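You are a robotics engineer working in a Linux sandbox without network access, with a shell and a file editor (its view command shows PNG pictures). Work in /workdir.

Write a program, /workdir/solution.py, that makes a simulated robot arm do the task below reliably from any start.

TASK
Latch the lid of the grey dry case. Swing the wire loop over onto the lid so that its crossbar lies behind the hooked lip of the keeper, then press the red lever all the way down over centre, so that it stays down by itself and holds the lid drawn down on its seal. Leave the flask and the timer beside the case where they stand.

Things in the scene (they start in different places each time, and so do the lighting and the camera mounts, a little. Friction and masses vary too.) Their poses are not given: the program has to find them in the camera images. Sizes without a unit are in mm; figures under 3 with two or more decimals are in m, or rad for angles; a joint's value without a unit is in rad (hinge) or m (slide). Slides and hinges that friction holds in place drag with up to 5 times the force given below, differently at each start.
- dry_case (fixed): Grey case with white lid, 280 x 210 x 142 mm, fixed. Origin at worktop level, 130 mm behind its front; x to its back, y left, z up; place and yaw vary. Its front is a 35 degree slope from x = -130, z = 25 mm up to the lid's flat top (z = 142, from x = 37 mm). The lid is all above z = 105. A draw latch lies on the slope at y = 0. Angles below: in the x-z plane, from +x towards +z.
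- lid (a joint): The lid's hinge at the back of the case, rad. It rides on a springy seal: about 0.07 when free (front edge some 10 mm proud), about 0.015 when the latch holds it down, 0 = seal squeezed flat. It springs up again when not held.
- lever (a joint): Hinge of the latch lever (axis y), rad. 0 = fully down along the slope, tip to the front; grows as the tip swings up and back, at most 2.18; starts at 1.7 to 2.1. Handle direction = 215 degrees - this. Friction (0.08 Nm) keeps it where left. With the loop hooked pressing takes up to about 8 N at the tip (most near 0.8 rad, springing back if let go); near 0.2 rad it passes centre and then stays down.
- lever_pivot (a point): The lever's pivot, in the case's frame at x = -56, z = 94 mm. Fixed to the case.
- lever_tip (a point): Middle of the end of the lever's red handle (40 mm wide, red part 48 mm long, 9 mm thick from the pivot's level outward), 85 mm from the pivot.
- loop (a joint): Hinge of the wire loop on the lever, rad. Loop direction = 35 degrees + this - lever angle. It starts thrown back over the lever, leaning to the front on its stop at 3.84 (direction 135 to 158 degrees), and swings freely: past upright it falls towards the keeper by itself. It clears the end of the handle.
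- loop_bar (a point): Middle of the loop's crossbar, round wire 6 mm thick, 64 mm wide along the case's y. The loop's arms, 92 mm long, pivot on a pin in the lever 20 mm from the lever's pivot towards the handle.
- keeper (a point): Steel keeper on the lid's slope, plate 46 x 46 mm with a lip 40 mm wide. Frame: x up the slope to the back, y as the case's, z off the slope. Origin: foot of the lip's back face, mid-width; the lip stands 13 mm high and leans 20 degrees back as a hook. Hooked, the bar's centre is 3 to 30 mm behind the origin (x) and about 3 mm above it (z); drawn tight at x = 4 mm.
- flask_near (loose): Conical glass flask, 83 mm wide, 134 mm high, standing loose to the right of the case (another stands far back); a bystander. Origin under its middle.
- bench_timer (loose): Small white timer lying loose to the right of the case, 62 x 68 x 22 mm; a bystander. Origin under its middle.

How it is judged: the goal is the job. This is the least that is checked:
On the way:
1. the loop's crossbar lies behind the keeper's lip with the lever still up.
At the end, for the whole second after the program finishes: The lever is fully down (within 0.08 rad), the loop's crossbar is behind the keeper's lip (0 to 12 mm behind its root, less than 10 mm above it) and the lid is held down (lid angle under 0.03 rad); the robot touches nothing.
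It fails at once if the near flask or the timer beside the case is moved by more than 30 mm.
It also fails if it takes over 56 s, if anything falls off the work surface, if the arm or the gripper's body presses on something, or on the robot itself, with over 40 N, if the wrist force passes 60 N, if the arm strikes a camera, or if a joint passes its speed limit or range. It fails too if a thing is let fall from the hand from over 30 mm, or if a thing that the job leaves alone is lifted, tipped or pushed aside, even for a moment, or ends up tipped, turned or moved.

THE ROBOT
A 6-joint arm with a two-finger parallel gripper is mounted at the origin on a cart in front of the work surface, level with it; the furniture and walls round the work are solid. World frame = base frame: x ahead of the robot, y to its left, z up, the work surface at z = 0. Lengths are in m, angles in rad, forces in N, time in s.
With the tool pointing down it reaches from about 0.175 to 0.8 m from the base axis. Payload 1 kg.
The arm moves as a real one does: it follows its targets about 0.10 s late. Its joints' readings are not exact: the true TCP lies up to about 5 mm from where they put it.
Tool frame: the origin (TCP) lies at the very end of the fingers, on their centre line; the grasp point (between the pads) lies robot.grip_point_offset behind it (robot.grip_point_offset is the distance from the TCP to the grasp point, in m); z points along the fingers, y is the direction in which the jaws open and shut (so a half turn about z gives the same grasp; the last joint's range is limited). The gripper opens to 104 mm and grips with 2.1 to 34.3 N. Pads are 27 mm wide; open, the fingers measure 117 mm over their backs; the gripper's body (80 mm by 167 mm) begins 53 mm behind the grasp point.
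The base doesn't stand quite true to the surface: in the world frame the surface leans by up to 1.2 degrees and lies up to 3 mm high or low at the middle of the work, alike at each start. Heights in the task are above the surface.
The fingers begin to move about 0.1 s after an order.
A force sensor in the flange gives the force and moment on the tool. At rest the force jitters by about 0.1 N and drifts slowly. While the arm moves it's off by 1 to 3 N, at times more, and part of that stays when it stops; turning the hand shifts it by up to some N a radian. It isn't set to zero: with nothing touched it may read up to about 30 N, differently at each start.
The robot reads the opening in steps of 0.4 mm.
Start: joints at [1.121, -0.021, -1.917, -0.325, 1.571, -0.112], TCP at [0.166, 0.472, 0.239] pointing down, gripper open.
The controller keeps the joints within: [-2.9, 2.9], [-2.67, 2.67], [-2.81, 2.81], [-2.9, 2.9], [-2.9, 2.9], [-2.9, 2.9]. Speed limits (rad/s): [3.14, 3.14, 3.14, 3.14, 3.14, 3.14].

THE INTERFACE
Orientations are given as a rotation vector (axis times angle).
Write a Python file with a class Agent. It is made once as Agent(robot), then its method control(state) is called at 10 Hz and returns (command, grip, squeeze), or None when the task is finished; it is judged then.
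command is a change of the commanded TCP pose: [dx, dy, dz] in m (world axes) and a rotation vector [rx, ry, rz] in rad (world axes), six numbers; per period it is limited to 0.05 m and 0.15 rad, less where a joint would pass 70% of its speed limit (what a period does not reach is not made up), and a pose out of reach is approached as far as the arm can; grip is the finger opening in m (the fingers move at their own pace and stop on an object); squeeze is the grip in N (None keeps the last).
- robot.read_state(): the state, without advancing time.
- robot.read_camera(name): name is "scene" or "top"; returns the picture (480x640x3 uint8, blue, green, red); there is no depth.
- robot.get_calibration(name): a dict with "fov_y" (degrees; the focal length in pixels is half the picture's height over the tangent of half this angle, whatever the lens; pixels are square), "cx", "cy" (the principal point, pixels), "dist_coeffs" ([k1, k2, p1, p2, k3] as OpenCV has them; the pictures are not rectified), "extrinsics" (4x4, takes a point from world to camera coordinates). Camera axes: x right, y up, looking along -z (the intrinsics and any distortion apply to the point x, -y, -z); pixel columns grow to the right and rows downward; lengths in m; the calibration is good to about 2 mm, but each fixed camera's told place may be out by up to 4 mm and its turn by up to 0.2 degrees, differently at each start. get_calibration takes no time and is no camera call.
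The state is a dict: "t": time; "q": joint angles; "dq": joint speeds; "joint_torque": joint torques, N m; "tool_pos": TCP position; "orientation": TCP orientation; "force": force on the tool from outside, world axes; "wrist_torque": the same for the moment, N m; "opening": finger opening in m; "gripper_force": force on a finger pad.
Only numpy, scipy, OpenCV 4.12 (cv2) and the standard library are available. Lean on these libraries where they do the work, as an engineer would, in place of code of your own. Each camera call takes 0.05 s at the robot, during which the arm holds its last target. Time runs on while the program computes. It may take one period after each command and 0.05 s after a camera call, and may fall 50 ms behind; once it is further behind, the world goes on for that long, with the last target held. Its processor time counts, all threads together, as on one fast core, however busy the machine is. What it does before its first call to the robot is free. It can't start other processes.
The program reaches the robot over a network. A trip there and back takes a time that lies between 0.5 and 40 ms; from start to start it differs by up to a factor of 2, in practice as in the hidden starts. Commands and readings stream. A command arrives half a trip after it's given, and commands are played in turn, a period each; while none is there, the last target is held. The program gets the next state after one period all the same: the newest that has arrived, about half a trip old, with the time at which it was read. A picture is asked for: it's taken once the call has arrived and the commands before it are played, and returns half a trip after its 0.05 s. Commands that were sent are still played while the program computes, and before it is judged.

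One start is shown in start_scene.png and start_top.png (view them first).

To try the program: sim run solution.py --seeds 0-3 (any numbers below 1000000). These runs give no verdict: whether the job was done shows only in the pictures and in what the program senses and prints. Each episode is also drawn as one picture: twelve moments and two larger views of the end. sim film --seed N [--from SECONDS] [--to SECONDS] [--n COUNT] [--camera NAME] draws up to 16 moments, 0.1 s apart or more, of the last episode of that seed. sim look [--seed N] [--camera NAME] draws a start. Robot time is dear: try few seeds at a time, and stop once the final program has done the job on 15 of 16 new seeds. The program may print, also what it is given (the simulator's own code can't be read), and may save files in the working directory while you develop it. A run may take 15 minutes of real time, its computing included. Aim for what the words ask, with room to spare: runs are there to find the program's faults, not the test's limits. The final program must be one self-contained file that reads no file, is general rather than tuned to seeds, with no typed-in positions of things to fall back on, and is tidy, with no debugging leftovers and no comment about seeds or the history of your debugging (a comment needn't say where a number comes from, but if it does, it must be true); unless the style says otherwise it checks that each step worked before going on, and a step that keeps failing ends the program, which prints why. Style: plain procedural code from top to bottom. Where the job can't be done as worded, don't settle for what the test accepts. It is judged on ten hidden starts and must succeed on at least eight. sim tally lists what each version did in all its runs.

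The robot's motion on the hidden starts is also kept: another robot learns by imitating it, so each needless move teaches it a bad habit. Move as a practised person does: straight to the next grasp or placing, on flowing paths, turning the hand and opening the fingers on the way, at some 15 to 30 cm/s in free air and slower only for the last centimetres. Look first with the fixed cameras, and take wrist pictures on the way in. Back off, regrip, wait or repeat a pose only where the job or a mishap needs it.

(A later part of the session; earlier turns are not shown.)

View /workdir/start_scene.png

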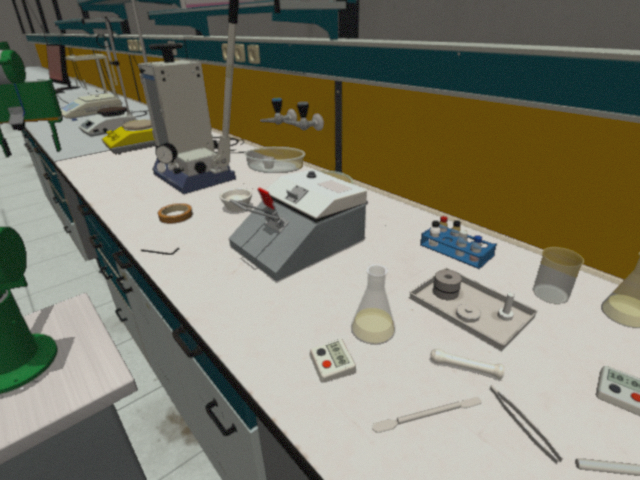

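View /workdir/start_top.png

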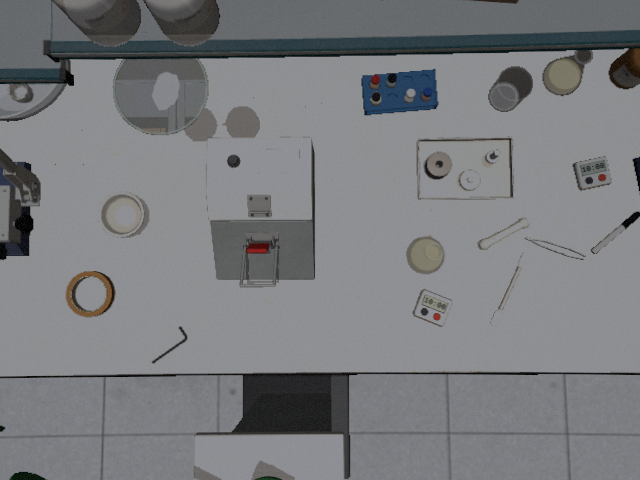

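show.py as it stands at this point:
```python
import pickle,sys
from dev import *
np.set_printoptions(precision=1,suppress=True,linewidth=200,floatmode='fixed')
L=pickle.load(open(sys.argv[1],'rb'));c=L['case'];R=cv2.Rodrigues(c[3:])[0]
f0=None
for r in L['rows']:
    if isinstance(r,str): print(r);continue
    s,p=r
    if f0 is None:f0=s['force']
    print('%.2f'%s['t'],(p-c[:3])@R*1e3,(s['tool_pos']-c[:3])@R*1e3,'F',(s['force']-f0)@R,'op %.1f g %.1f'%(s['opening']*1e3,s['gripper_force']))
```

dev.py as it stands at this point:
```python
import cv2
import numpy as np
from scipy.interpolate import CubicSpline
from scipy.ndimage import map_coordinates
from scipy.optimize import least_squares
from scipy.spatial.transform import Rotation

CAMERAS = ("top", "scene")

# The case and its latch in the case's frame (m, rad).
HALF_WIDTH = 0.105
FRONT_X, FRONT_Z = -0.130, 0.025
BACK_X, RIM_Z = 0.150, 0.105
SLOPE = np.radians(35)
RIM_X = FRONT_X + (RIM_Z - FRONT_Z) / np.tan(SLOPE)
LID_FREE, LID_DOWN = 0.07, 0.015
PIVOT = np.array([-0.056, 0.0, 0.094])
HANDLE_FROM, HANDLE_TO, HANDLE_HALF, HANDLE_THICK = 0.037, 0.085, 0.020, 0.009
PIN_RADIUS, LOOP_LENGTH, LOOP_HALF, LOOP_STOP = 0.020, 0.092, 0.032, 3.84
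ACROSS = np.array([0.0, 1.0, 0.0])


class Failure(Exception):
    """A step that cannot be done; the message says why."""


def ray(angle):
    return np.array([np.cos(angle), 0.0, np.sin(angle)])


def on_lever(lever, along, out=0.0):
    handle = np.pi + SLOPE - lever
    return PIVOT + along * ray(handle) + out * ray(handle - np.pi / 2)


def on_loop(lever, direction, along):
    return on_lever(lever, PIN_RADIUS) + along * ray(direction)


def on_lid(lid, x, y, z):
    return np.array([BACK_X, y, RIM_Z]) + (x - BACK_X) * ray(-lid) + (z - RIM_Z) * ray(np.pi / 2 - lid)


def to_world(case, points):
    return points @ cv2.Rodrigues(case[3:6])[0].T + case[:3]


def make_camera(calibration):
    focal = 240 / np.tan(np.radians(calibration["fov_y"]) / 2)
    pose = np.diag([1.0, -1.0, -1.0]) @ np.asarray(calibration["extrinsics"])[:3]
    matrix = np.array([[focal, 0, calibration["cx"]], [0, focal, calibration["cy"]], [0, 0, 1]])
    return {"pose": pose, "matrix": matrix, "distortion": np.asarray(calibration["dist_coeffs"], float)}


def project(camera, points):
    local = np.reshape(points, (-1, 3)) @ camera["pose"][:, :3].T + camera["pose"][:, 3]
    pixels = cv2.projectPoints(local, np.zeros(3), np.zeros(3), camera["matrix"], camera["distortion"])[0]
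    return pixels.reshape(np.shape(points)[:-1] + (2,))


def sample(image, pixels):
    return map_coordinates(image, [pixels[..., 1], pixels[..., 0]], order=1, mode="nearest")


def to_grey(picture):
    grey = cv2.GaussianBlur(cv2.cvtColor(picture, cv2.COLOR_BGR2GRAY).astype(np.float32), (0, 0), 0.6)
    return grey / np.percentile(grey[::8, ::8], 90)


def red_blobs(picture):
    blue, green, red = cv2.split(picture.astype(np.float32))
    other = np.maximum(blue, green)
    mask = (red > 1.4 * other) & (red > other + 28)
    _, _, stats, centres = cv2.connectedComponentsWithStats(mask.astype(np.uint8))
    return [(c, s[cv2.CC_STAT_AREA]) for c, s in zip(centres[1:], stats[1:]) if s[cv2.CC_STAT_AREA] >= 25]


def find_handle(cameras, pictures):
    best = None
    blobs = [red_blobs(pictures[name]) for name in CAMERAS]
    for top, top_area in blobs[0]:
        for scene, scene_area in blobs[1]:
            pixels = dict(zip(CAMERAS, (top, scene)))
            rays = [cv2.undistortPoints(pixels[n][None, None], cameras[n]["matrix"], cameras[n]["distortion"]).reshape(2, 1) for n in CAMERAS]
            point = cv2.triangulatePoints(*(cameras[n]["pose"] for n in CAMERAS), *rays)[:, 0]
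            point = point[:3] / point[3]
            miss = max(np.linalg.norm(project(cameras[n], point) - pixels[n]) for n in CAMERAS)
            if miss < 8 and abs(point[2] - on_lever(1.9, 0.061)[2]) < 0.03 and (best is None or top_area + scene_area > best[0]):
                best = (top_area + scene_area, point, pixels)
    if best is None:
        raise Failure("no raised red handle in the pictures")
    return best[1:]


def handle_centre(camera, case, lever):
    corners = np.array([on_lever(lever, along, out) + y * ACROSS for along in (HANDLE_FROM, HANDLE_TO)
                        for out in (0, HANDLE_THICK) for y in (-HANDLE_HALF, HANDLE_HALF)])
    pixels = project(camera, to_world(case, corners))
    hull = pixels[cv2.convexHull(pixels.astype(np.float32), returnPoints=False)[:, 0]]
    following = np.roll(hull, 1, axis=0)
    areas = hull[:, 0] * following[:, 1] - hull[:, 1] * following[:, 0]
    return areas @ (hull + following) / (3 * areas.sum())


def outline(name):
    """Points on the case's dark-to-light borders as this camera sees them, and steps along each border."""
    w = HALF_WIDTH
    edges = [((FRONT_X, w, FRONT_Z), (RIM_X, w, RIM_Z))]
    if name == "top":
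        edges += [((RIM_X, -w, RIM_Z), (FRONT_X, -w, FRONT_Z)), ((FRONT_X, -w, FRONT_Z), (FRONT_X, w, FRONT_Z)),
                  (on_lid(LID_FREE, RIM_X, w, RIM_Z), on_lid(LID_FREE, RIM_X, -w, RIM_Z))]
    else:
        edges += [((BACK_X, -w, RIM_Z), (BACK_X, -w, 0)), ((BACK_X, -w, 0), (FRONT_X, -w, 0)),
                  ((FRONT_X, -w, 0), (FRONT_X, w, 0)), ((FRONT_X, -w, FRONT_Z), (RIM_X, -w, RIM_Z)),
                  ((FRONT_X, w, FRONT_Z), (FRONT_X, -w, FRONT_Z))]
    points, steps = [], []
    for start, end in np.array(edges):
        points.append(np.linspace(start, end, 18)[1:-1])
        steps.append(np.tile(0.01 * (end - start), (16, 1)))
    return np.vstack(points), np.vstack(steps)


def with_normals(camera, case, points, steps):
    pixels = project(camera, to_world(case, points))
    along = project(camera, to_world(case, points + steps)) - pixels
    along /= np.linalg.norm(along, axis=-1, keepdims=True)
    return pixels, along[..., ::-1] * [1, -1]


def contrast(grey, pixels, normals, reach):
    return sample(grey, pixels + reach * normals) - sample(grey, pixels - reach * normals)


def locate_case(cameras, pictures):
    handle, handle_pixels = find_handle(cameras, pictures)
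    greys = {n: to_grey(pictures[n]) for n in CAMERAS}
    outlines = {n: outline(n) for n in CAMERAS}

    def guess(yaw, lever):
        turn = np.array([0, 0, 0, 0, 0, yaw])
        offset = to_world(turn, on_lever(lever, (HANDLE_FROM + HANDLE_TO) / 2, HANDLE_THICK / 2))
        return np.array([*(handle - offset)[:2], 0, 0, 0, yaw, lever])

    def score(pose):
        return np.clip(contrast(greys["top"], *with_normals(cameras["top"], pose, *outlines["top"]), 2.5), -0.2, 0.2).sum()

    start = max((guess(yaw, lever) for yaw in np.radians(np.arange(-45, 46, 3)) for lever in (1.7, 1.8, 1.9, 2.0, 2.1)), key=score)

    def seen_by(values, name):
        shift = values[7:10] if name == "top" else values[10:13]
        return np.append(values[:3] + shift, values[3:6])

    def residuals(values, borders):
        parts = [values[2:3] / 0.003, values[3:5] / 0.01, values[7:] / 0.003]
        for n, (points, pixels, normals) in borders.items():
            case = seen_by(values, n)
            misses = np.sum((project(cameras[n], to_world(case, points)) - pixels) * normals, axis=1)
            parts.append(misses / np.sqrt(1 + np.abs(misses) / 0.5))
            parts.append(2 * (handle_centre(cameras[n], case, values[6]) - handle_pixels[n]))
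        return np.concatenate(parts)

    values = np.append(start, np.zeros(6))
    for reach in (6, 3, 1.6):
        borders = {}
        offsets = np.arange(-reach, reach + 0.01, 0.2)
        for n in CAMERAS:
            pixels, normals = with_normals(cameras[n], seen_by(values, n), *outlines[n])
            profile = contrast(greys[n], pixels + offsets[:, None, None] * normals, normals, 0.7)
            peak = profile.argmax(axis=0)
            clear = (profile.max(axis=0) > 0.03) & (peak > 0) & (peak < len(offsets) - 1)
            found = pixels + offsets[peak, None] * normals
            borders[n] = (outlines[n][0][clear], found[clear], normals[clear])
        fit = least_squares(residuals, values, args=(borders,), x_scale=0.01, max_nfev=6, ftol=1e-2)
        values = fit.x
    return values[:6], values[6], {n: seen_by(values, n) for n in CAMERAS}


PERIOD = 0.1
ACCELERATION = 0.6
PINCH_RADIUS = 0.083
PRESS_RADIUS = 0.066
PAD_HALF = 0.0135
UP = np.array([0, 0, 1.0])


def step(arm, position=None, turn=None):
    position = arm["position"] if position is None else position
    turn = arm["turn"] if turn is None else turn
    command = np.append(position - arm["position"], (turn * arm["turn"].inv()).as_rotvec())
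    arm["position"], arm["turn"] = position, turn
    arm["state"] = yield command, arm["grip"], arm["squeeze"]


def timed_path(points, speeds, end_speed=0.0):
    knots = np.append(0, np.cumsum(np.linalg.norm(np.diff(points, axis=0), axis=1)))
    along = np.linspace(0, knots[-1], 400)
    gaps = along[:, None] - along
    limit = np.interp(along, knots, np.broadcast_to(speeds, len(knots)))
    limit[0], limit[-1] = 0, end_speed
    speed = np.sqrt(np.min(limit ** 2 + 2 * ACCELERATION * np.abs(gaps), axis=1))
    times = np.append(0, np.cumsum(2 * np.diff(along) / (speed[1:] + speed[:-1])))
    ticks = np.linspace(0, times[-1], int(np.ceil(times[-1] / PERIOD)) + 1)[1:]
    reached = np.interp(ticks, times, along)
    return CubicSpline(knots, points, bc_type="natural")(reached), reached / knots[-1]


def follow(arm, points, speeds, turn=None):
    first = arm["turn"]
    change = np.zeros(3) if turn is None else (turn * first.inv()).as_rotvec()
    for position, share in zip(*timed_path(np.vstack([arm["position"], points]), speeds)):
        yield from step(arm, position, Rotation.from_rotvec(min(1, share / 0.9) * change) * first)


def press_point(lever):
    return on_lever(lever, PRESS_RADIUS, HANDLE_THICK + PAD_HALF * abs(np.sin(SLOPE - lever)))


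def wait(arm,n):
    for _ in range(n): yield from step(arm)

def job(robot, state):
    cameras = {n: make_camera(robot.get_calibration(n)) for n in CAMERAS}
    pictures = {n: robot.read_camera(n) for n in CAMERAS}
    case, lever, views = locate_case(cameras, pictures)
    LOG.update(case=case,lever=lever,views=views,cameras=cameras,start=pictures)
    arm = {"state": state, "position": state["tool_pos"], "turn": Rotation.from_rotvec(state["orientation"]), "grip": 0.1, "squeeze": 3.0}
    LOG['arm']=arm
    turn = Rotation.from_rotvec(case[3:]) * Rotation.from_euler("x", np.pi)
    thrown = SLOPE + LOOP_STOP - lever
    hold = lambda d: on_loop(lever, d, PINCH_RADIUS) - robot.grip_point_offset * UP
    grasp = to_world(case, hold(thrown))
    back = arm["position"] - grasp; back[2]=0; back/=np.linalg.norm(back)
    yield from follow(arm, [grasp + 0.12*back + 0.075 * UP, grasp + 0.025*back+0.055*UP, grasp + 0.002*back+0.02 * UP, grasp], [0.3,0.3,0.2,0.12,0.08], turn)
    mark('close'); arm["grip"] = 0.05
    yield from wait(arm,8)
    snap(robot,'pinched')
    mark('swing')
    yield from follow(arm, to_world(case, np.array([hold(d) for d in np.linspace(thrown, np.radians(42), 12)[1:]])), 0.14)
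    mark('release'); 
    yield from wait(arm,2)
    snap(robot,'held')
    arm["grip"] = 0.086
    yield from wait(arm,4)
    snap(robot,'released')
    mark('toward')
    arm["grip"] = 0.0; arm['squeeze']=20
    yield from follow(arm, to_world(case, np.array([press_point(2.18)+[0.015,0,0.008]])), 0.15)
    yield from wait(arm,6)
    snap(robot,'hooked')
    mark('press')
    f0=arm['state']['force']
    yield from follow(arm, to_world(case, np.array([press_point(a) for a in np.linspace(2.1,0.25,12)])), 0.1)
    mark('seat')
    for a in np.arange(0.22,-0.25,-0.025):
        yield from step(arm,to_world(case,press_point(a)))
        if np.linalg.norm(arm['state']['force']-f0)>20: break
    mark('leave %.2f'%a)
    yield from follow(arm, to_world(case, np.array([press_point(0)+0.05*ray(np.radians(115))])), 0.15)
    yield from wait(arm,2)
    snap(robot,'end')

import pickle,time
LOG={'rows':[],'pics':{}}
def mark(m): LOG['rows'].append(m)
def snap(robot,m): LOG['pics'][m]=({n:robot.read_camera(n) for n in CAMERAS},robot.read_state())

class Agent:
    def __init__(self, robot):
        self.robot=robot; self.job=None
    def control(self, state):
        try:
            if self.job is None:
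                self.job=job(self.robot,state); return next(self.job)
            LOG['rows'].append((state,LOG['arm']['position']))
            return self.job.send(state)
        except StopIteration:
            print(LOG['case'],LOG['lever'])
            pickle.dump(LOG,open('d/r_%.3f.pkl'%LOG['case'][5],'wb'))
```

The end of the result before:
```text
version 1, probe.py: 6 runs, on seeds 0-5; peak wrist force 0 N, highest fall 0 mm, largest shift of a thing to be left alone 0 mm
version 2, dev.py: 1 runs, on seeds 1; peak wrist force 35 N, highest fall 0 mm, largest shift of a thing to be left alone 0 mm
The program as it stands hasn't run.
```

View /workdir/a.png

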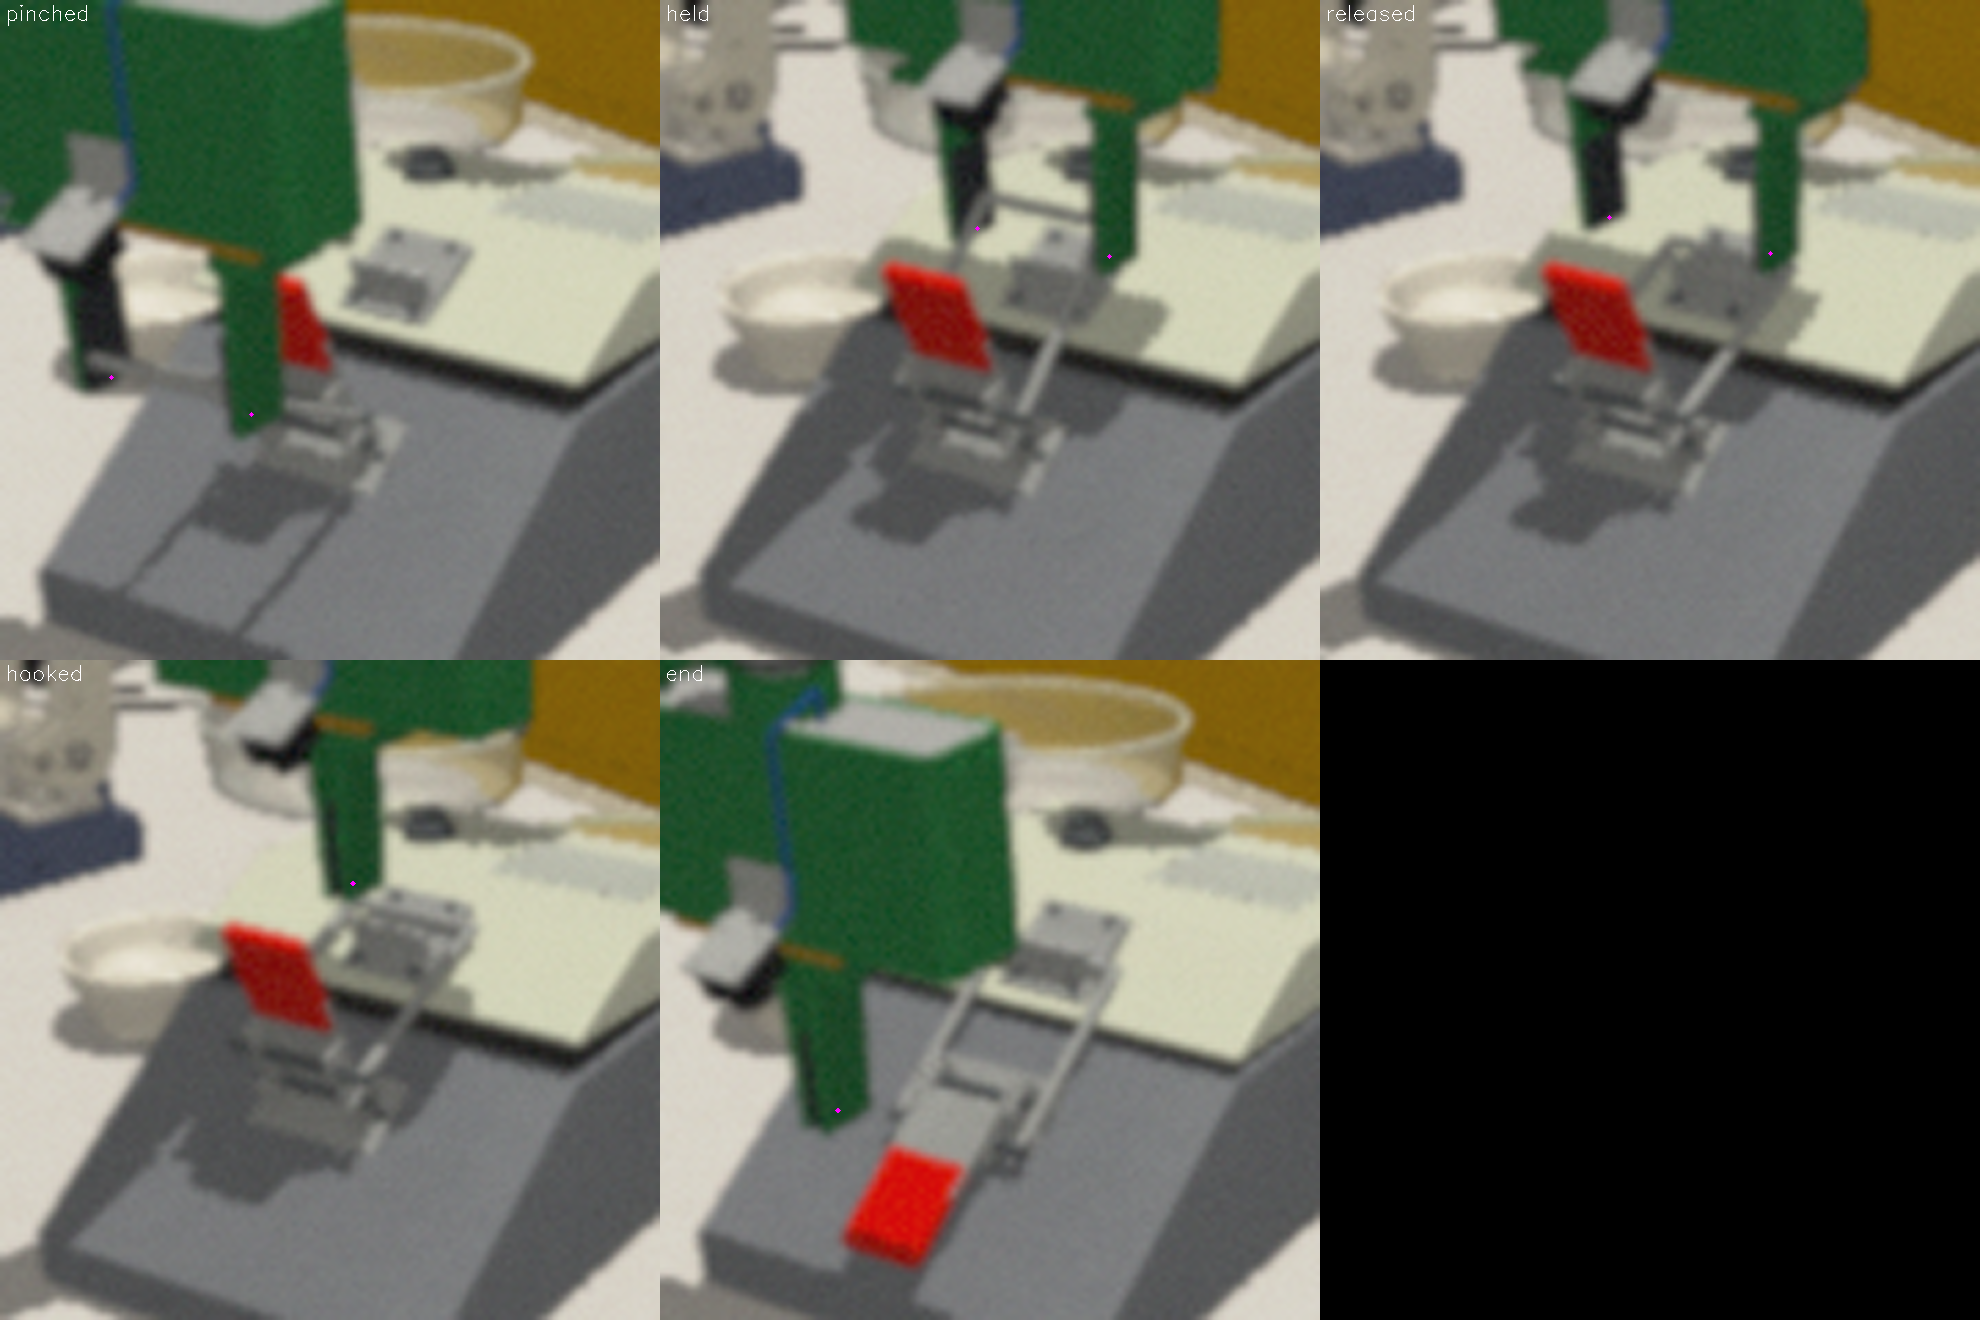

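```bash
cd /workdir; cat > solution.py <<'E'
"""Latch the dry case.

The case is located by fitting its outline to both fixed cameras. The hand pinches the wire
loop across its width, carries it over to the keeper, then presses the lever down with shut
fingers until the wrist feels the stop. The steps are generators that yield one command a period.
"""
import cv2
import numpy as np
from scipy.interpolate import CubicSpline
from scipy.ndimage import map_coordinates
from scipy.optimize import least_squares
from scipy.spatial.transform import Rotation

CAMERAS = ("top", "scene")
ACROSS, UP = np.array([0.0, 1.0, 0.0]), np.array([0.0, 0.0, 1.0])

# The case and its latch, in the case's frame (m, rad).
HALF_WIDTH = 0.105
FRONT_X, FRONT_Z = -0.130, 0.025
BACK_X, RIM_Z = 0.150, 0.105
SLOPE = np.radians(35)
RIM_X = FRONT_X + (RIM_Z - FRONT_Z) / np.tan(SLOPE)
LID_FREE = 0.07
PIVOT = np.array([-0.056, 0.0, 0.094])
HANDLE_FROM, HANDLE_TO, HANDLE_HALF, HANDLE_THICK = 0.037, 0.085, 0.020, 0.009
PIN_RADIUS, LOOP_WIDTH, LOOP_STOP = 0.020, 0.070, 3.84

# What counts as done (rad).
LEVER_UP, LEVER_DOWN, LID_DOWN = 1.4, 0.08, 0.035

# The hand and its motion (m, s, N).
PERIOD = 0.1
ACCELERATION = 0.6
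PAD_HALF = 0.0135
PINCH_RADIUS = 0.083
PINCH_DEPTHS = (0.015, 0.020, 0.025)  # fingertips below the wire, one for each try
PINCH_FORCE, SHUT_FORCE = 3.0, 20.0
WIDE_OPENING, RELEASE_OPENING = 0.100, 0.088
LID_CLEARANCE = 0.008
SEAT_FORCES = (14.0, 20.0, 26.0)  # the lever's stop is felt, one for each try
JAM_FORCE = 30.0


class Failure(Exception):
    """The job cannot go on; the message says why."""


# ---------------------------------------------------------------- geometry

def ray(angle):
    """Unit vector in the case's x-z plane."""
    return np.array([np.cos(angle), 0.0, np.sin(angle)])


def on_lever(lever, along, out=0.0):
    """Point of the lever, `along` it from the pivot and `out` towards its pressing face."""
    handle = np.pi + SLOPE - lever
    return PIVOT + along * ray(handle) + out * ray(handle - np.pi / 2)


def on_lid_edge(lid, y):
    """Point of the lid's front edge."""
    return np.array([BACK_X, y, RIM_Z]) + (RIM_X - BACK_X) * ray(-lid)


def press_point(lever):
    """Where the TCP is when the shut fingers, pointing down, touch the handle's pressing face."""
    along = np.interp(lever, (0.6, 1.4), (0.072, 0.066))
    return on_lever(lever, along, HANDLE_THICK + PAD_HALF * abs(np.sin(SLOPE - lever)))


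def axes(case):
    """Rotation matrix of a case pose, which is a position followed by a rotation vector."""
    return cv2.Rodrigues(case[3:6])[0]


def to_world(case, points):
    return np.asarray(points) @ axes(case).T + case[:3]


def to_case(case, points):
    return (points - case[:3]) @ axes(case)


# ---------------------------------------------------------------- pictures

def make_camera(calibration):
    """The calibration in OpenCV's conventions."""
    focal = 240 / np.tan(np.radians(calibration["fov_y"]) / 2)
    return {"pose": np.diag([1.0, -1.0, -1.0]) @ np.asarray(calibration["extrinsics"])[:3],
            "matrix": np.array([[focal, 0, calibration["cx"]], [0, focal, calibration["cy"]], [0, 0, 1]]),
            "distortion": np.asarray(calibration["dist_coeffs"], float)}


def project(camera, points):
    local = np.reshape(points, (-1, 3)) @ camera["pose"][:, :3].T + camera["pose"][:, 3]
    pixels = cv2.projectPoints(local, np.zeros(3), np.zeros(3), camera["matrix"], camera["distortion"])[0]
    return pixels.reshape(np.shape(points)[:-1] + (2,))


def to_grey(picture):
    """Smoothed brightness, about 1 on the worktop."""
    grey = cv2.GaussianBlur(cv2.cvtColor(picture, cv2.COLOR_BGR2GRAY).astype(np.float32), (0, 0), 0.6)
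    return grey / np.percentile(grey[::8, ::8], 90)


def contrast(grey, pixels, normals, reach):
    """How much brighter the picture is `reach` pixels along the normals than against them."""
    ahead, behind = (map_coordinates(grey, [p[..., 1], p[..., 0]], order=1, mode="nearest")
                     for p in (pixels + reach * normals, pixels - reach * normals))
    return ahead - behind


def red_blobs(picture):
    """Centre and area of each red patch that is large enough to be the handle."""
    blue, green, red = cv2.split(picture.astype(np.float32))
    other = np.maximum(blue, green)
    mask = (red > 1.4 * other) & (red > other + 28)
    _, _, stats, centres = cv2.connectedComponentsWithStats(mask.astype(np.uint8))
    return [(centre, area) for centre, area in zip(centres[1:], stats[1:, cv2.CC_STAT_AREA]) if area >= 25]


def handle_centre(camera, case, lever):
    """The pixel at the centre of the red handle's silhouette."""
    corners = [on_lever(lever, along, out) + y * ACROSS for along in (HANDLE_FROM, HANDLE_TO)
               for out in (0, HANDLE_THICK) for y in (-HANDLE_HALF, HANDLE_HALF)]
    pixels = project(camera, to_world(case, corners))
    # Kept in double precision, so that the fit can take differences of it.
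    hull = pixels[cv2.convexHull(pixels.astype(np.float32), returnPoints=False)[:, 0]]
    following = np.roll(hull, 1, axis=0)
    areas = hull[:, 0] * following[:, 1] - hull[:, 1] * following[:, 0]
    return areas @ (hull + following) / (3 * areas.sum())


def find_handle(cameras, pictures):
    """The raised handle, as the largest red thing at its height in both pictures: its place and pixels."""
    height = on_lever(1.9, (HANDLE_FROM + HANDLE_TO) / 2)[2]
    top_blobs, scene_blobs = (red_blobs(pictures[name]) for name in CAMERAS)
    matches = []
    for top, top_area in top_blobs:
        for scene, scene_area in scene_blobs:
            pixels = {"top": top, "scene": scene}
            rays = [cv2.undistortPoints(pixels[name][None, None], cameras[name]["matrix"],
                                        cameras[name]["distortion"]).reshape(2, 1) for name in CAMERAS]
            point = cv2.triangulatePoints(cameras["top"]["pose"], cameras["scene"]["pose"], *rays)[:, 0]
            point = point[:3] / point[3]
            miss = max(np.linalg.norm(project(cameras[name], point) - pixels[name]) for name in CAMERAS)
            if miss < 8 and abs(point[2] - height) < 0.03:
                matches.append((top_area + scene_area, point, pixels))
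    if not matches:
        raise Failure("no raised red handle in the pictures")
    return max(matches, key=lambda match: match[0])[1:]


def along_edges(edges):
    """Points spread along straight edges, and a small step along its edge for each."""
    edges = np.array(edges)
    points = np.vstack([np.linspace(start, end, 18)[1:-1] for start, end in edges])
    return points, np.repeat(0.01 * (edges[:, 1] - edges[:, 0]), 16, axis=0)


def outline(name):
    """The case's edges that a camera sees, each running with its brighter side on the left."""
    w = HALF_WIDTH
    edges = [((FRONT_X, w, FRONT_Z), (RIM_X, w, RIM_Z))]
    if name == "top":
        edges += [((RIM_X, -w, RIM_Z), (FRONT_X, -w, FRONT_Z)),
                  ((FRONT_X, -w, FRONT_Z), (FRONT_X, w, FRONT_Z)),
                  (on_lid_edge(LID_FREE, w), on_lid_edge(LID_FREE, -w))]
    else:
        edges += [((BACK_X, -w, RIM_Z), (BACK_X, -w, 0)),
                  ((BACK_X, -w, 0), (FRONT_X, -w, 0)),
                  ((FRONT_X, -w, 0), (FRONT_X, w, 0)),
                  ((FRONT_X, -w, FRONT_Z), (RIM_X, -w, RIM_Z)),
                  ((FRONT_X, w, FRONT_Z), (FRONT_X, -w, FRONT_Z))]
    return along_edges(edges)


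def project_edges(camera, case, points, steps):
    """Pixels of edge points, and the edges' normals in the picture."""
    pixels = project(camera, to_world(case, points))
    along = project(camera, to_world(case, points + steps)) - pixels
    along /= np.linalg.norm(along, axis=-1, keepdims=True)
    return pixels, along[..., ::-1] * [1, -1]


def find_borders(camera, case, grey, edges, reach):
    """The edge points that have a border within `reach` pixels, with that border's pixels and normals."""
    offsets = np.arange(-reach, reach + 0.01, 0.2)
    pixels, normals = project_edges(camera, case, *edges)
    profile = contrast(grey, pixels + offsets[:, None, None] * normals, normals, 0.7)
    peak = profile.argmax(axis=0)
    clear = (profile.max(axis=0) > 0.03) & (peak > 0) & (peak < len(offsets) - 1)
    return edges[0][clear], (pixels + offsets[peak, None] * normals)[clear], normals[clear]


def locate_case(cameras, pictures):
    """The case's pose, the lever's angle, and the pose as the scene camera's own error shifts it."""
    handle, handle_pixels = find_handle(cameras, pictures)
    greys = {name: to_grey(pictures[name]) for name in CAMERAS}
    outlines = {name: outline(name) for name in CAMERAS}

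    # The unknowns are the pose (6), the lever's angle (1) and an error of place for each camera (3 + 3).
    def guess(yaw, lever):
        middle = on_lever(lever, (HANDLE_FROM + HANDLE_TO) / 2, HANDLE_THICK / 2)
        x, y, _ = handle - Rotation.from_euler("z", yaw).apply(middle)
        return np.append([x, y, 0, 0, 0, yaw, lever], np.zeros(6))

    def score(values):
        pixels, normals = project_edges(cameras["top"], values, *outlines["top"])
        return np.clip(contrast(greys["top"], pixels, normals, 2.5), -0.2, 0.2).sum()

    def seen_by(values, name):
        return np.append(values[:3] + (values[7:10] if name == "top" else values[10:13]), values[3:6])

    def residuals(values, borders):
        parts = [values[2:3] / 0.003, values[3:5] / 0.01, values[7:] / 0.003]
        for name, (points, pixels, normals) in borders.items():
            case = seen_by(values, name)
            misses = np.sum((project(cameras[name], to_world(case, points)) - pixels) * normals, axis=1)
            parts.append(misses / np.sqrt(1 + 2 * np.abs(misses)))  # softened against shadows' borders
            parts.append(2 * (handle_centre(cameras[name], case, values[6]) - handle_pixels[name]))
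        return np.concatenate(parts)

    values = max((guess(yaw, lever) for yaw in np.radians(np.arange(-45, 46, 3))
                  for lever in np.linspace(1.7, 2.1, 5)), key=score)
    for reach in (6, 3, 1.6):
        borders = {name: find_borders(cameras[name], seen_by(values, name), greys[name], outlines[name], reach)
                   for name in CAMERAS}
        values = least_squares(residuals, values, args=(borders,), x_scale=0.01, max_nfev=6, ftol=1e-2).x
    if any(len(borders[name][0]) < 0.4 * len(outlines[name][0]) for name in CAMERAS):
        raise Failure("the case's outline does not fit the pictures")
    return values[:6], values[6], seen_by(values, "scene")


def measure_lever(view, picture):
    """The lever's angle in a scene picture."""
    angles = np.arange(-0.1, 2.3, 0.02)
    track = np.array([handle_centre(view["camera"], view["case"], angle) for angle in angles])
    matches = []
    for centre, area in red_blobs(picture):
        misses = np.linalg.norm(track - centre, axis=1)
        if misses.min() < 6:
            matches.append((area, angles[misses.argmin()]))
    if not matches:
        raise Failure("the red handle is out of sight")
    return max(matches)[1]


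def measure_lid(view, picture):
    """The lid's angle in a scene picture, from the right-hand part of its white front edge."""
    grey = to_grey(picture)

    def sharpness(lid):
        edge = along_edges([(on_lid_edge(lid, -0.045), on_lid_edge(lid, -0.100))])
        return contrast(grey, *project_edges(view["camera"], view["case"], *edge), 0.7).sum()

    return max(np.arange(-0.02, 0.11, 0.002), key=sharpness)


# ---------------------------------------------------------------- motion

def step(arm, position=None, turn=None):
    """One period: command this pose (by default the last one) and take in the next state."""
    position = arm["position"] if position is None else position
    turn = arm["turn"] if turn is None else turn
    command = np.append(position - arm["position"], (turn * arm["turn"].inv()).as_rotvec())
    arm["position"], arm["turn"] = position, turn
    arm["state"] = yield command, arm["grip"], arm["squeeze"]


def timed_path(start, points, speeds):
    """A smooth path from rest at `start` through the points to rest, at up to the speeds given for them.

    Gives for each period a position and the progress, which is k on passing points[k].
    """
    points = np.vstack([start, points])
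    knots = np.append(0, np.cumsum(np.linalg.norm(np.diff(points, axis=0), axis=1) + 1e-6))
    along = np.linspace(0, knots[-1], 400)
    limit = np.interp(along, knots[1:], np.broadcast_to(speeds, len(knots) - 1))
    limit[[0, -1]] = 0
    speed = np.sqrt(np.min(limit ** 2 + 2 * ACCELERATION * np.abs(along[:, None] - along), axis=1))
    times = np.append(0, np.cumsum(2 * np.diff(along) / (speed[1:] + speed[:-1])))
    ticks = np.linspace(0, times[-1], int(np.ceil(times[-1] / PERIOD)) + 1)[1:]
    reached = np.interp(ticks, times, along)
    positions = CubicSpline(knots, points, bc_type="natural")(reached)
    return list(zip(positions, np.interp(reached, knots, np.arange(len(knots)) - 1)))


def follow(arm, points, speeds, turn=None):
    """Move through the points, with the hand's turn finished a little before the end."""
    path = timed_path(arm["position"], points, speeds)
    first = arm["turn"]
    change = np.zeros(3) if turn is None else (turn * first.inv()).as_rotvec()
    for count, (position, _) in enumerate(path, 1):
        share = np.sin(np.pi / 2 * min(1, count / (0.85 * len(path)))) ** 2
        yield from step(arm, position, Rotation.from_rotvec(share * change) * first)


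def holds_loop(state):
    return state["gripper_force"] > 1.0 and LOOP_WIDTH - 0.008 < state["opening"] < WIDE_OPENING - 0.004


# ---------------------------------------------------------------- the steps

def reach_loop(arm, case, lever, depth):
    """Come down astride the thrown-back loop, with the jaws across the case."""
    wire = on_lever(lever, PIN_RADIUS) + PINCH_RADIUS * ray(SLOPE + LOOP_STOP - lever)
    goal = to_world(case, wire - depth * UP)
    back = (arm["position"] - goal) * [1, 1, 0]
    distance = np.linalg.norm(back)
    # The way in: distance short of the goal, height above it, speed.
    way = np.array([(0.12, 0.080, 0.28), (0.025, 0.058, 0.2), (0.002, 0.025, 0.12), (0, 0, 0.08)])
    way = way[way[:, 0] < max(0.7 * distance, 0.001)]
    points = goal + way[:, :1] * back / max(distance, 0.001) + way[:, 1:2] * UP
    arm["grip"] = WIDE_OPENING
    yield from follow(arm, points, way[:, 2], Rotation.from_rotvec(case[3:]) * Rotation.from_euler("x", np.pi))


def pinch_loop(arm, case):
    """Close lightly on the loop. Returns the case's pose centred on the loop as felt, or None on a miss."""
    arm["grip"], arm["squeeze"] = LOOP_WIDTH - 0.02, PINCH_FORCE
    free = arm["state"]
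    for _ in range(10):
        opening = arm["state"]["opening"]
        yield from step(arm)
        if arm["state"]["gripper_force"] < 0.2:
            free = arm["state"]
        elif abs(arm["state"]["opening"] - opening) < 0.001:
            break
    held = arm["state"]
    if not holds_loop(held):
        return None
    arm["position"] = free["tool_pos"]
    # Off centre, one finger meets the loop first: it draws the hand aside and leaves the jaws wider.
    across = axes(case) @ ACROSS
    side = np.sign((held["force"] - free["force"]) @ across)
    offset = to_case(case, held["tool_pos"])[1] + side * max(0, held["opening"] - LOOP_WIDTH) / 2
    return np.append(case[:3] + offset * across, case[3:])


def carry_loop(arm, case, lever, depth):
    """Swing the pinched loop about its pin until the fingertips are just above the lid."""
    centre = on_lever(lever, PIN_RADIUS) - depth * UP
    x, _, z = to_case(case, arm["position"]) - centre
    radius = np.hypot(x, z)
    off_lid = ray(SLOPE - LID_FREE + np.pi / 2)
    centre_height = (centre + PAD_HALF * ray(0) - on_lid_edge(LID_FREE, 0)) @ off_lid
    last = SLOPE - LID_FREE + np.arcsin((LID_CLEARANCE - centre_height) / radius)
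    arc = [centre + radius * ray(angle) for angle in np.linspace(np.arctan2(z, x), last, 12)[1:]]
    yield from follow(arm, to_world(case, arc), [0.16] * 9 + [0.12, 0.06])


def hook_loop(robot, arm, case, lever, view):
    """Lay the loop behind the keeper's lip. Returns the case's pose as felt and the lever's angle."""
    for depth in PINCH_DEPTHS:
        yield from reach_loop(arm, case, lever, depth)
        felt = yield from pinch_loop(arm, case)
        if felt is not None:
            case = felt
            yield from carry_loop(arm, case, lever, depth)
            if holds_loop(arm["state"]):
                break
        print("the loop is not between the fingers")
        arm["grip"] = WIDE_OPENING
        yield from follow(arm, [arm["position"] + 0.06 * UP], 0.15)
    else:
        raise Failure("the loop could not be carried over to the keeper")
    arm["grip"] = RELEASE_OPENING
    yield from step(arm)
    lever = measure_lever(view, robot.read_camera("scene"))
    if lever < LEVER_UP:
        raise Failure(f"the lever has sunk to {lever:.2f} rad, too low for the loop to reach behind the lip")
    for _ in range(10):
        yield from step(arm)
        if arm["state"]["opening"] > RELEASE_OPENING - 0.008:
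            return case, lever
    raise Failure("the fingers did not let go of the loop")


def press_lever(arm, case, lever, seat_force):
    """Get behind the handle, shutting the fingers on the way, press it round to its stop and draw back."""
    start = min(lever + 0.3, 2.3)
    lead_in = press_point(start) + 0.012 * ray(SLOPE + np.pi / 2 - start)
    here = to_case(case, arm["position"])
    clear = np.array([here[0] - 0.004, 0, max(here[2], lead_in[2]) + 0.004])
    angles = np.linspace(start, -0.25, 24)[1:]
    points = [clear, lead_in] + [press_point(angle) for angle in angles]
    speeds = np.append([0.15, 0.12], np.interp(angles, (0.08, 0.22, 0.7), (0.012, 0.03, 0.13)))
    rest_force = arm["state"]["force"]
    for position, progress in timed_path(arm["position"], to_world(case, points), speeds):
        if progress > 0:
            arm["grip"], arm["squeeze"] = 0.0, SHUT_FORCE
        yield from step(arm, position)
        angle = np.interp(progress - 2, np.arange(len(angles)), angles)
        force = np.linalg.norm(arm["state"]["force"] - rest_force)
        if force > (seat_force if angle < 0.15 else JAM_FORCE):
            break
    away = axes(case) @ ray(np.pi / 2 + (SLOPE - angle) / 2)
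    yield from follow(arm, [arm["position"] + 0.05 * away], 0.15)


def latch_case(robot, state):
    cameras = {name: make_camera(robot.get_calibration(name)) for name in CAMERAS}
    pictures = {name: robot.read_camera(name) for name in CAMERAS}
    case, lever, case_in_scene = locate_case(cameras, pictures)
    view = {"camera": cameras["scene"], "case": case_in_scene}
    lid_bias = measure_lid(view, pictures["scene"]) - LID_FREE
    arm = {"state": state, "position": state["tool_pos"], "turn": Rotation.from_rotvec(state["orientation"]),
           "grip": WIDE_OPENING, "squeeze": PINCH_FORCE}

    case, lever = yield from hook_loop(robot, arm, case, lever, view)

    for seat_force in SEAT_FORCES:
        yield from press_lever(arm, case, lever, seat_force)
        picture = robot.read_camera("scene")
        lever = measure_lever(view, picture)
        if lever < LEVER_DOWN:
            break
        print(f"the lever is still at {lever:.2f} rad")
    else:
        raise Failure("the lever does not stay down")

    lid = measure_lid(view, picture) - lid_bias
    if lid > LID_DOWN:
        raise Failure(f"the lever is down but the lid stands at {lid:.3f} rad: the loop is not holding it")
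    print(f"latched: lever at {lever:.2f} rad, lid at {lid:.3f} rad")


class Agent:
    def __init__(self, robot):
        self.robot = robot
        self.job = None

    def control(self, state):
        try:
            if self.job is None:
                self.job = latch_case(self.robot, state)
                return next(self.job)
            return self.job.send(state)
        except StopIteration:
            return None
        except Failure as reason:
            print(f"stopped: {reason}")
            return None
E
cat > wrap.txt <<'E'


import pickle
LOG={'rows':[],'pics':[]}
_loc,_step,_ml,_pinch=locate_case,step,measure_lever,pinch_loop
def locate_case(c,p):
    r=_loc(c,p); LOG.update(case=r[0],lever=r[1],view={'camera':c['scene'],'case':r[2]},cams=c,start=p); print('case',np.round(r[0],4),round(r[1],3)); return r
def step(arm,*a):
    yield from _step(arm,*a); LOG['rows'].append((arm['state'],arm['position']))
def measure_lever(v,p):
    LOG['pics'].append(p); r=_ml(v,p); LOG['rows'].append('lever %.2f'%r); print('lever %.2f'%r); return r
def pinch_loop(arm,case):
    LOG['rows'].append('pinch'); r=yield from _pinch(arm,case); LOG['rows'].append('pinched')
    if r is not None: print('shift mm %.1f'%(to_case(case,r[:3])[1]*1e3),'op',arm['state']['opening'])
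    return r
_A=Agent
class Agent(_A):
    def control(s,st):
        r=super().control(st)
        if r is None: pickle.dump(LOG,open('d/s_%.3f.pkl'%LOG['case'][5],'wb'))
        return r
E
cat solution.py wrap.txt > dev.py; sim run dev.py --seeds 0,2,3,4 || sim run dev.py --seeds 2-5; ls d; python3 show.py $(ls d/s_* | head -1) | tail -n +20
```

```text
seed 0: ran (10.09 s, 0.17 s of it while the program computed)
  peaks (forces smoothed over 0.04 s; joint_speed as a share of its limit): {'wrist_N': 24.32, 'joint_speed': 0.23}
  printed:
    case [ 0.6042 -0.0799  0.0018  0.0078  0.0117 -0.3369] 1.997
    shift mm -1.1 op 0.070047
    lever 2.00
    lever 0.00
    latched: lever at 0.00 rad, lid at 0.026 rad
seed 2: ran (9.85 s, 0.12 s of it while the program computed)
  peaks (forces smoothed over 0.04 s; joint_speed as a share of its limit): {'wrist_N': 21.63, 'joint_speed': 0.24}
  printed:
    case [ 0.5824 -0.072   0.0006  0.0075  0.0084 -0.2796] 1.923
    shift mm -3.0 op 0.070821
    lever 1.92
    lever 0.00
    latched: lever at 0.00 rad, lid at 0.028 rad
seed 3: ran (10.26 s, 0.14 s of it while the program computed)
  peaks (forces smoothed over 0.04 s; joint_speed as a share of its limit): {'wrist_N': 20.13, 'joint_speed': 0.31}
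  printed:
    case [ 5.707e-01 -8.810e-02  4.000e-04  5.500e-03  2.090e-02  6.290e-02] 1.689
    shift mm 0.9 op 0.070047
    lever 1.70
    lever -0.02
    latched: lever at -0.02 rad, lid at 0.026 rad
seed 4: ran (10.22 s, 0.08 s of it while the program computed)
  peaks (forces smoothed over 0.04 s; joint_speed as a share of its limit): {'wrist_N': 22.46, 'joint_speed': 0.27}
  printed:
    case [ 0.6135 -0.0375  0.0017  0.0062  0.0231 -0.2922] 1.907
    shift mm 1.6 op 0.070047
    lever 1.92
    lever 0.00
    latched: lever at 0.00 rad, lid at 0.030 rad
seed 0 drawn, picture: /workdir/pics/film_11_0.png
seed 2 drawn, picture: /workdir/pics/film_11_2.png
seed 3 drawn, picture: /workdir/pics/film_11_3.png
seed 4 drawn, picture: /workdir/pics/film_11_4.png
4 run
p1799223864636.pkl
p1799223864812.pkl
p1799223864874.pkl
p1799223864912.pkl
p1799223876529.pkl
p1799223877027.pkl
r_0.327.pkl
s_-0.280.pkl
s_-0.292.pkl
s_-0.337.pkl
s_0.063.pkl
2.23 [-197.2   65.1  224.1] [-216.9   86.1  227.0] F [-1.9 -0.1 -0.5] op 99.8 g 0.0
2.33 [-178.8   47.5  221.5] [-196.6   66.4  226.1] F [-1.2 -0.7  0.1] op 99.8 g 0.0
2.42 [-162.9   32.3  215.6] [-177.7   47.1  223.3] F [-2.6  0.0  1.2] op 99.8 g 0.0
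2.52 [-149.6   19.6  205.9] [-162.0   32.3  217.3] F [-1.5 -1.5  1.3] op 99.8 g 0.0
2.62 [-139.4    9.9  193.1] [-149.0   19.2  207.7] F [-0.9 -2.0  1.1] op 99.8 g 0.0
2.73 [-133.2    3.9  180.1] [-138.3    9.8  196.7] F [-0.2  0.1 -0.2] op 99.8 g 0.0
2.83 [-130.1    1.1  168.2] [-131.9    3.7  184.2] F [-2.7 -2.0 -0.6] op 99.8 g 0.0
2.92 [-129.2    0.2  157.7] [-128.8    0.6  172.4] F [-2.0 -0.4 -0.0] op 99.8 g 0.0
3.02 [-129.0    0.0  149.2] [-127.6   -0.5  162.0] F [-0.9 -1.9  0.1] op 99.8 g 0.0
3.12 [-129.0   -0.0  146.1] [-127.5   -0.4  154.1] F [-1.4 -1.3 -0.0] op 99.8 g 0.0
pinch
3.23 [-129.0   -0.0  146.1] [-127.3    0.4  150.6] F [-1.1 -1.9  0.6] op 99.8 g 0.0
3.33 [-129.0   -0.0  146.1] [-127.2    1.9  150.1] F [-0.7 -1.8  1.4] op 84.4 g 0.0
3.42 [-129.0   -0.0  146.1] [-127.0   -2.2  149.7] F [-4.0 -5.5  2.2] op 71.6 g 2.7
3.52 [-129.0   -0.0  146.1] [-127.0   -2.6  149.7] F [-3.7 -7.0  2.3] op 70.8 g 3.0
pinched
3.62 [-125.5    0.7  152.1] [-127.0   -2.8  149.6] F [-3.6 -7.2  3.2] op 70.0 g 3.0
3.73 [-120.2   -2.2  158.0] [-126.3   -3.0  150.5] F [-6.0 -4.9  2.6] op 70.0 g 3.0
3.83 [-109.8   -3.2  166.8] [-120.6   -3.1  156.3] F [-5.2 -2.2  2.0] op 70.0 g 3.0
3.92 [-96.4  -3.0 174.6] [-109.6   -3.1  165.3] F [-3.6 -1.3  2.6] op 70.0 g 3.0
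4.03 [-81.8  -3.0 179.7] [-96.1  -3.2 173.1] F [-1.9 -2.7  0.2] op 70.0 g 3.0
4.12 [-66.6  -3.0 182.1] [-81.6  -3.3 178.3] F [-3.3 -3.3  1.3] op 70.0 g 3.0
4.22 [-51.1  -3.0 181.7] [-66.5  -3.3 180.5] F [-1.9 -1.9  0.7] op 70.0 g 3.0
4.33 [-36.0  -3.0 178.5] [-51.2  -3.4 179.9] F [-0.7 -2.4 -0.1] op 70.0 g 3.0
4.42 [-21.7  -3.0 172.5] [-36.5  -3.4 176.3] F [-3.2 -2.8  0.3] op 70.0 g 3.0
4.53 [ -9.0  -3.0 164.2] [-22.7  -3.5 170.1] F [-3.4 -2.6  0.9] op 70.0 g 3.0
4.62 [ -0.0  -3.0 155.9] [-10.8  -3.5 161.8] F [-2.3 -3.2  0.3] op 70.0 g 3.0
4.72 [  5.3  -3.0 149.6] [ -2.3  -3.6 153.5] F [-1.8 -2.1  0.0] op 70.0 g 3.0
4.83 [  7.0  -3.0 147.5] [  2.7  -3.6 147.5] F [-3.4 -1.7 -1.4] op 70.0 g 3.0
4.92 [  7.0  -3.0 147.5] [  4.7  -3.6 145.0] F [-4.6 -3.3 -1.4] op 70.0 g 3.0
lever 1.92
5.09 [  7.0  -3.0 147.5] [  7.8  -0.2 148.2] F [-1.0 -1.3 -0.3] op 86.7 g 0.0
5.19 [  6.7  -3.0 151.1] [  7.4  -0.5 148.0] F [-0.8 -1.2  0.0] op 87.8 g 0.0
5.29 [  4.8  -3.0 160.4] [  5.9  -0.8 150.6] F [-1.8 -0.5 -0.7] op 87.8 g 0.0
5.39 [ -5.3  -3.0 162.6] [  4.0  -1.4 159.4] F [-1.6 -0.4  0.3] op 87.8 g 0.0
5.49 [-19.4  -3.0 158.6] [ -5.1  -2.1 162.8] F [-1.6 -1.0  0.9] op 72.4 g 0.0
5.59 [-31.7  -3.0 159.7] [-18.6  -2.6 160.1] F [-2.5 -0.3  0.0] op 45.3 g 0.0
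5.69 [-44.2  -3.0 162.7] [-31.2  -2.9 160.8] F [-0.7 -0.7 -0.0] op 16.6 g 0.0
5.79 [-57.1  -3.0 163.5] [-43.4  -3.0 163.3] F [-1.2 -0.5 -0.0] op 1.9 g 0.0
5.89 [-69.9  -3.0 161.8] [-55.1  -3.2 164.8] F [ 4.3 -1.4 -1.0] op 0.4 g 2.0
5.99 [-82.2  -3.0 157.6] [-67.2  -3.6 163.6] F [ 3.4 -0.7 -0.8] op 0.4 g 1.9
6.09 [-93.6  -3.0 151.6] [-78.9  -3.9 160.1] F [ 2.6 -0.9  0.3] op 0.4 g 1.8
6.19 [-104.2   -3.0  144.2] [-89.9  -4.2 154.5] F [ 2.8 -0.9  1.2] op 0.4 g 1.7
6.29 [-113.2   -3.0  134.9] [-99.9  -4.4 147.3] F [ 3.4 -1.1  1.7] op 0.4 g 1.6
6.39 [-120.4   -3.0  124.1] [-108.5   -4.6  138.3] F [ 2.1 -0.5  1.0] op 0.4 g 1.6
6.49 [-125.5   -3.0  112.2] [-113.1   -4.7  130.6] F [ 2.8 -1.3  6.7] op 0.4 g 3.2
6.59 [-128.3   -3.0  100.8] [-116.8   -4.6  120.9] F [ 1.5 -1.3  8.5] op 0.4 g 4.3
6.69 [-128.9   -3.0   92.1] [-119.3   -4.6  110.3] F [ 1.4 -1.2  8.0] op 0.4 g 4.4
6.79 [-128.7   -3.0   86.0] [-120.3   -4.6  101.7] F [-2.2 -0.6 11.7] op 0.4 g 5.7
6.89 [-128.2   -3.0   81.6] [-120.6   -4.6   95.1] F [-0.4 -1.2 10.8] op 0.4 g 4.5
6.99 [-127.7   -3.0   78.4] [-120.3   -4.6   90.2] F [ 0.7 -1.6  8.5] op 0.4 g 3.3
7.09 [-127.3   -3.0   75.9] [-120.2   -4.7   86.3] F [ 1.2 -1.3  7.1] op 0.4 g 2.5
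7.19 [-126.8   -3.0   74.0] [-121.3   -4.7   82.3] F [ 0.2 -1.0  5.5] op 0.4 g 1.8
7.29 [-126.4   -3.0   72.3] [-122.6   -4.8   78.2] F [-0.8 -1.9  4.5] op 0.4 g 1.3
7.39 [-126.1   -3.0   71.0] [-124.8   -4.7   73.8] F [-1.3 -1.1  2.2] op 0.4 g 0.7
7.49 [-125.7   -3.0   69.8] [-125.8   -4.1   70.8] F [-1.4 -1.5  2.0] op 0.4 g 0.5
7.59 [-125.4   -3.0   68.7] [-126.0   -3.6   68.9] F [-1.4 -1.8  2.0] op 0.4 g 0.3
7.69 [-125.0   -3.0   67.6] [-125.9   -3.1   67.5] F [-1.8 -1.8  0.8] op 0.4 g 0.2
7.79 [-124.6   -3.0   66.4] [-125.5   -2.9   66.6] F [-5.9 -1.9  6.1] op 0.4 g 3.6
7.89 [-124.2   -3.0   65.3] [-125.2   -2.9   66.2] F [-13.2  -4.1  14.5] op 0.4 g 9.3
7.99 [-125.1   -3.0   68.0] [-125.1   -2.9   66.1] F [-14.7  -4.1  15.1] op 0.4 g 9.7
8.09 [-127.7   -3.0   76.1] [-126.3   -2.8   67.8] F [-1.7 -1.3  1.3] op 0.4 g 0.0
8.19 [-131.9   -3.0   89.1] [-129.2   -1.8   75.3] F [-0.3 -1.3 -0.1] op 0.4 g 0.0
8.29 [-136.1   -3.0  102.1] [-132.8   -0.6   87.6] F [-2.0 -0.8 -0.1] op 0.4 g 0.0
8.39 [-138.8   -3.0  110.2] [-136.6   -0.6   99.5] F [-0.5 -1.0 -0.0] op 0.4 g 0.0
8.49 [-139.7   -3.0  112.9] [-139.4   -0.7  107.0] F [-0.4 -2.0  0.1] op 0.4 g 0.0
lever 0.00
```

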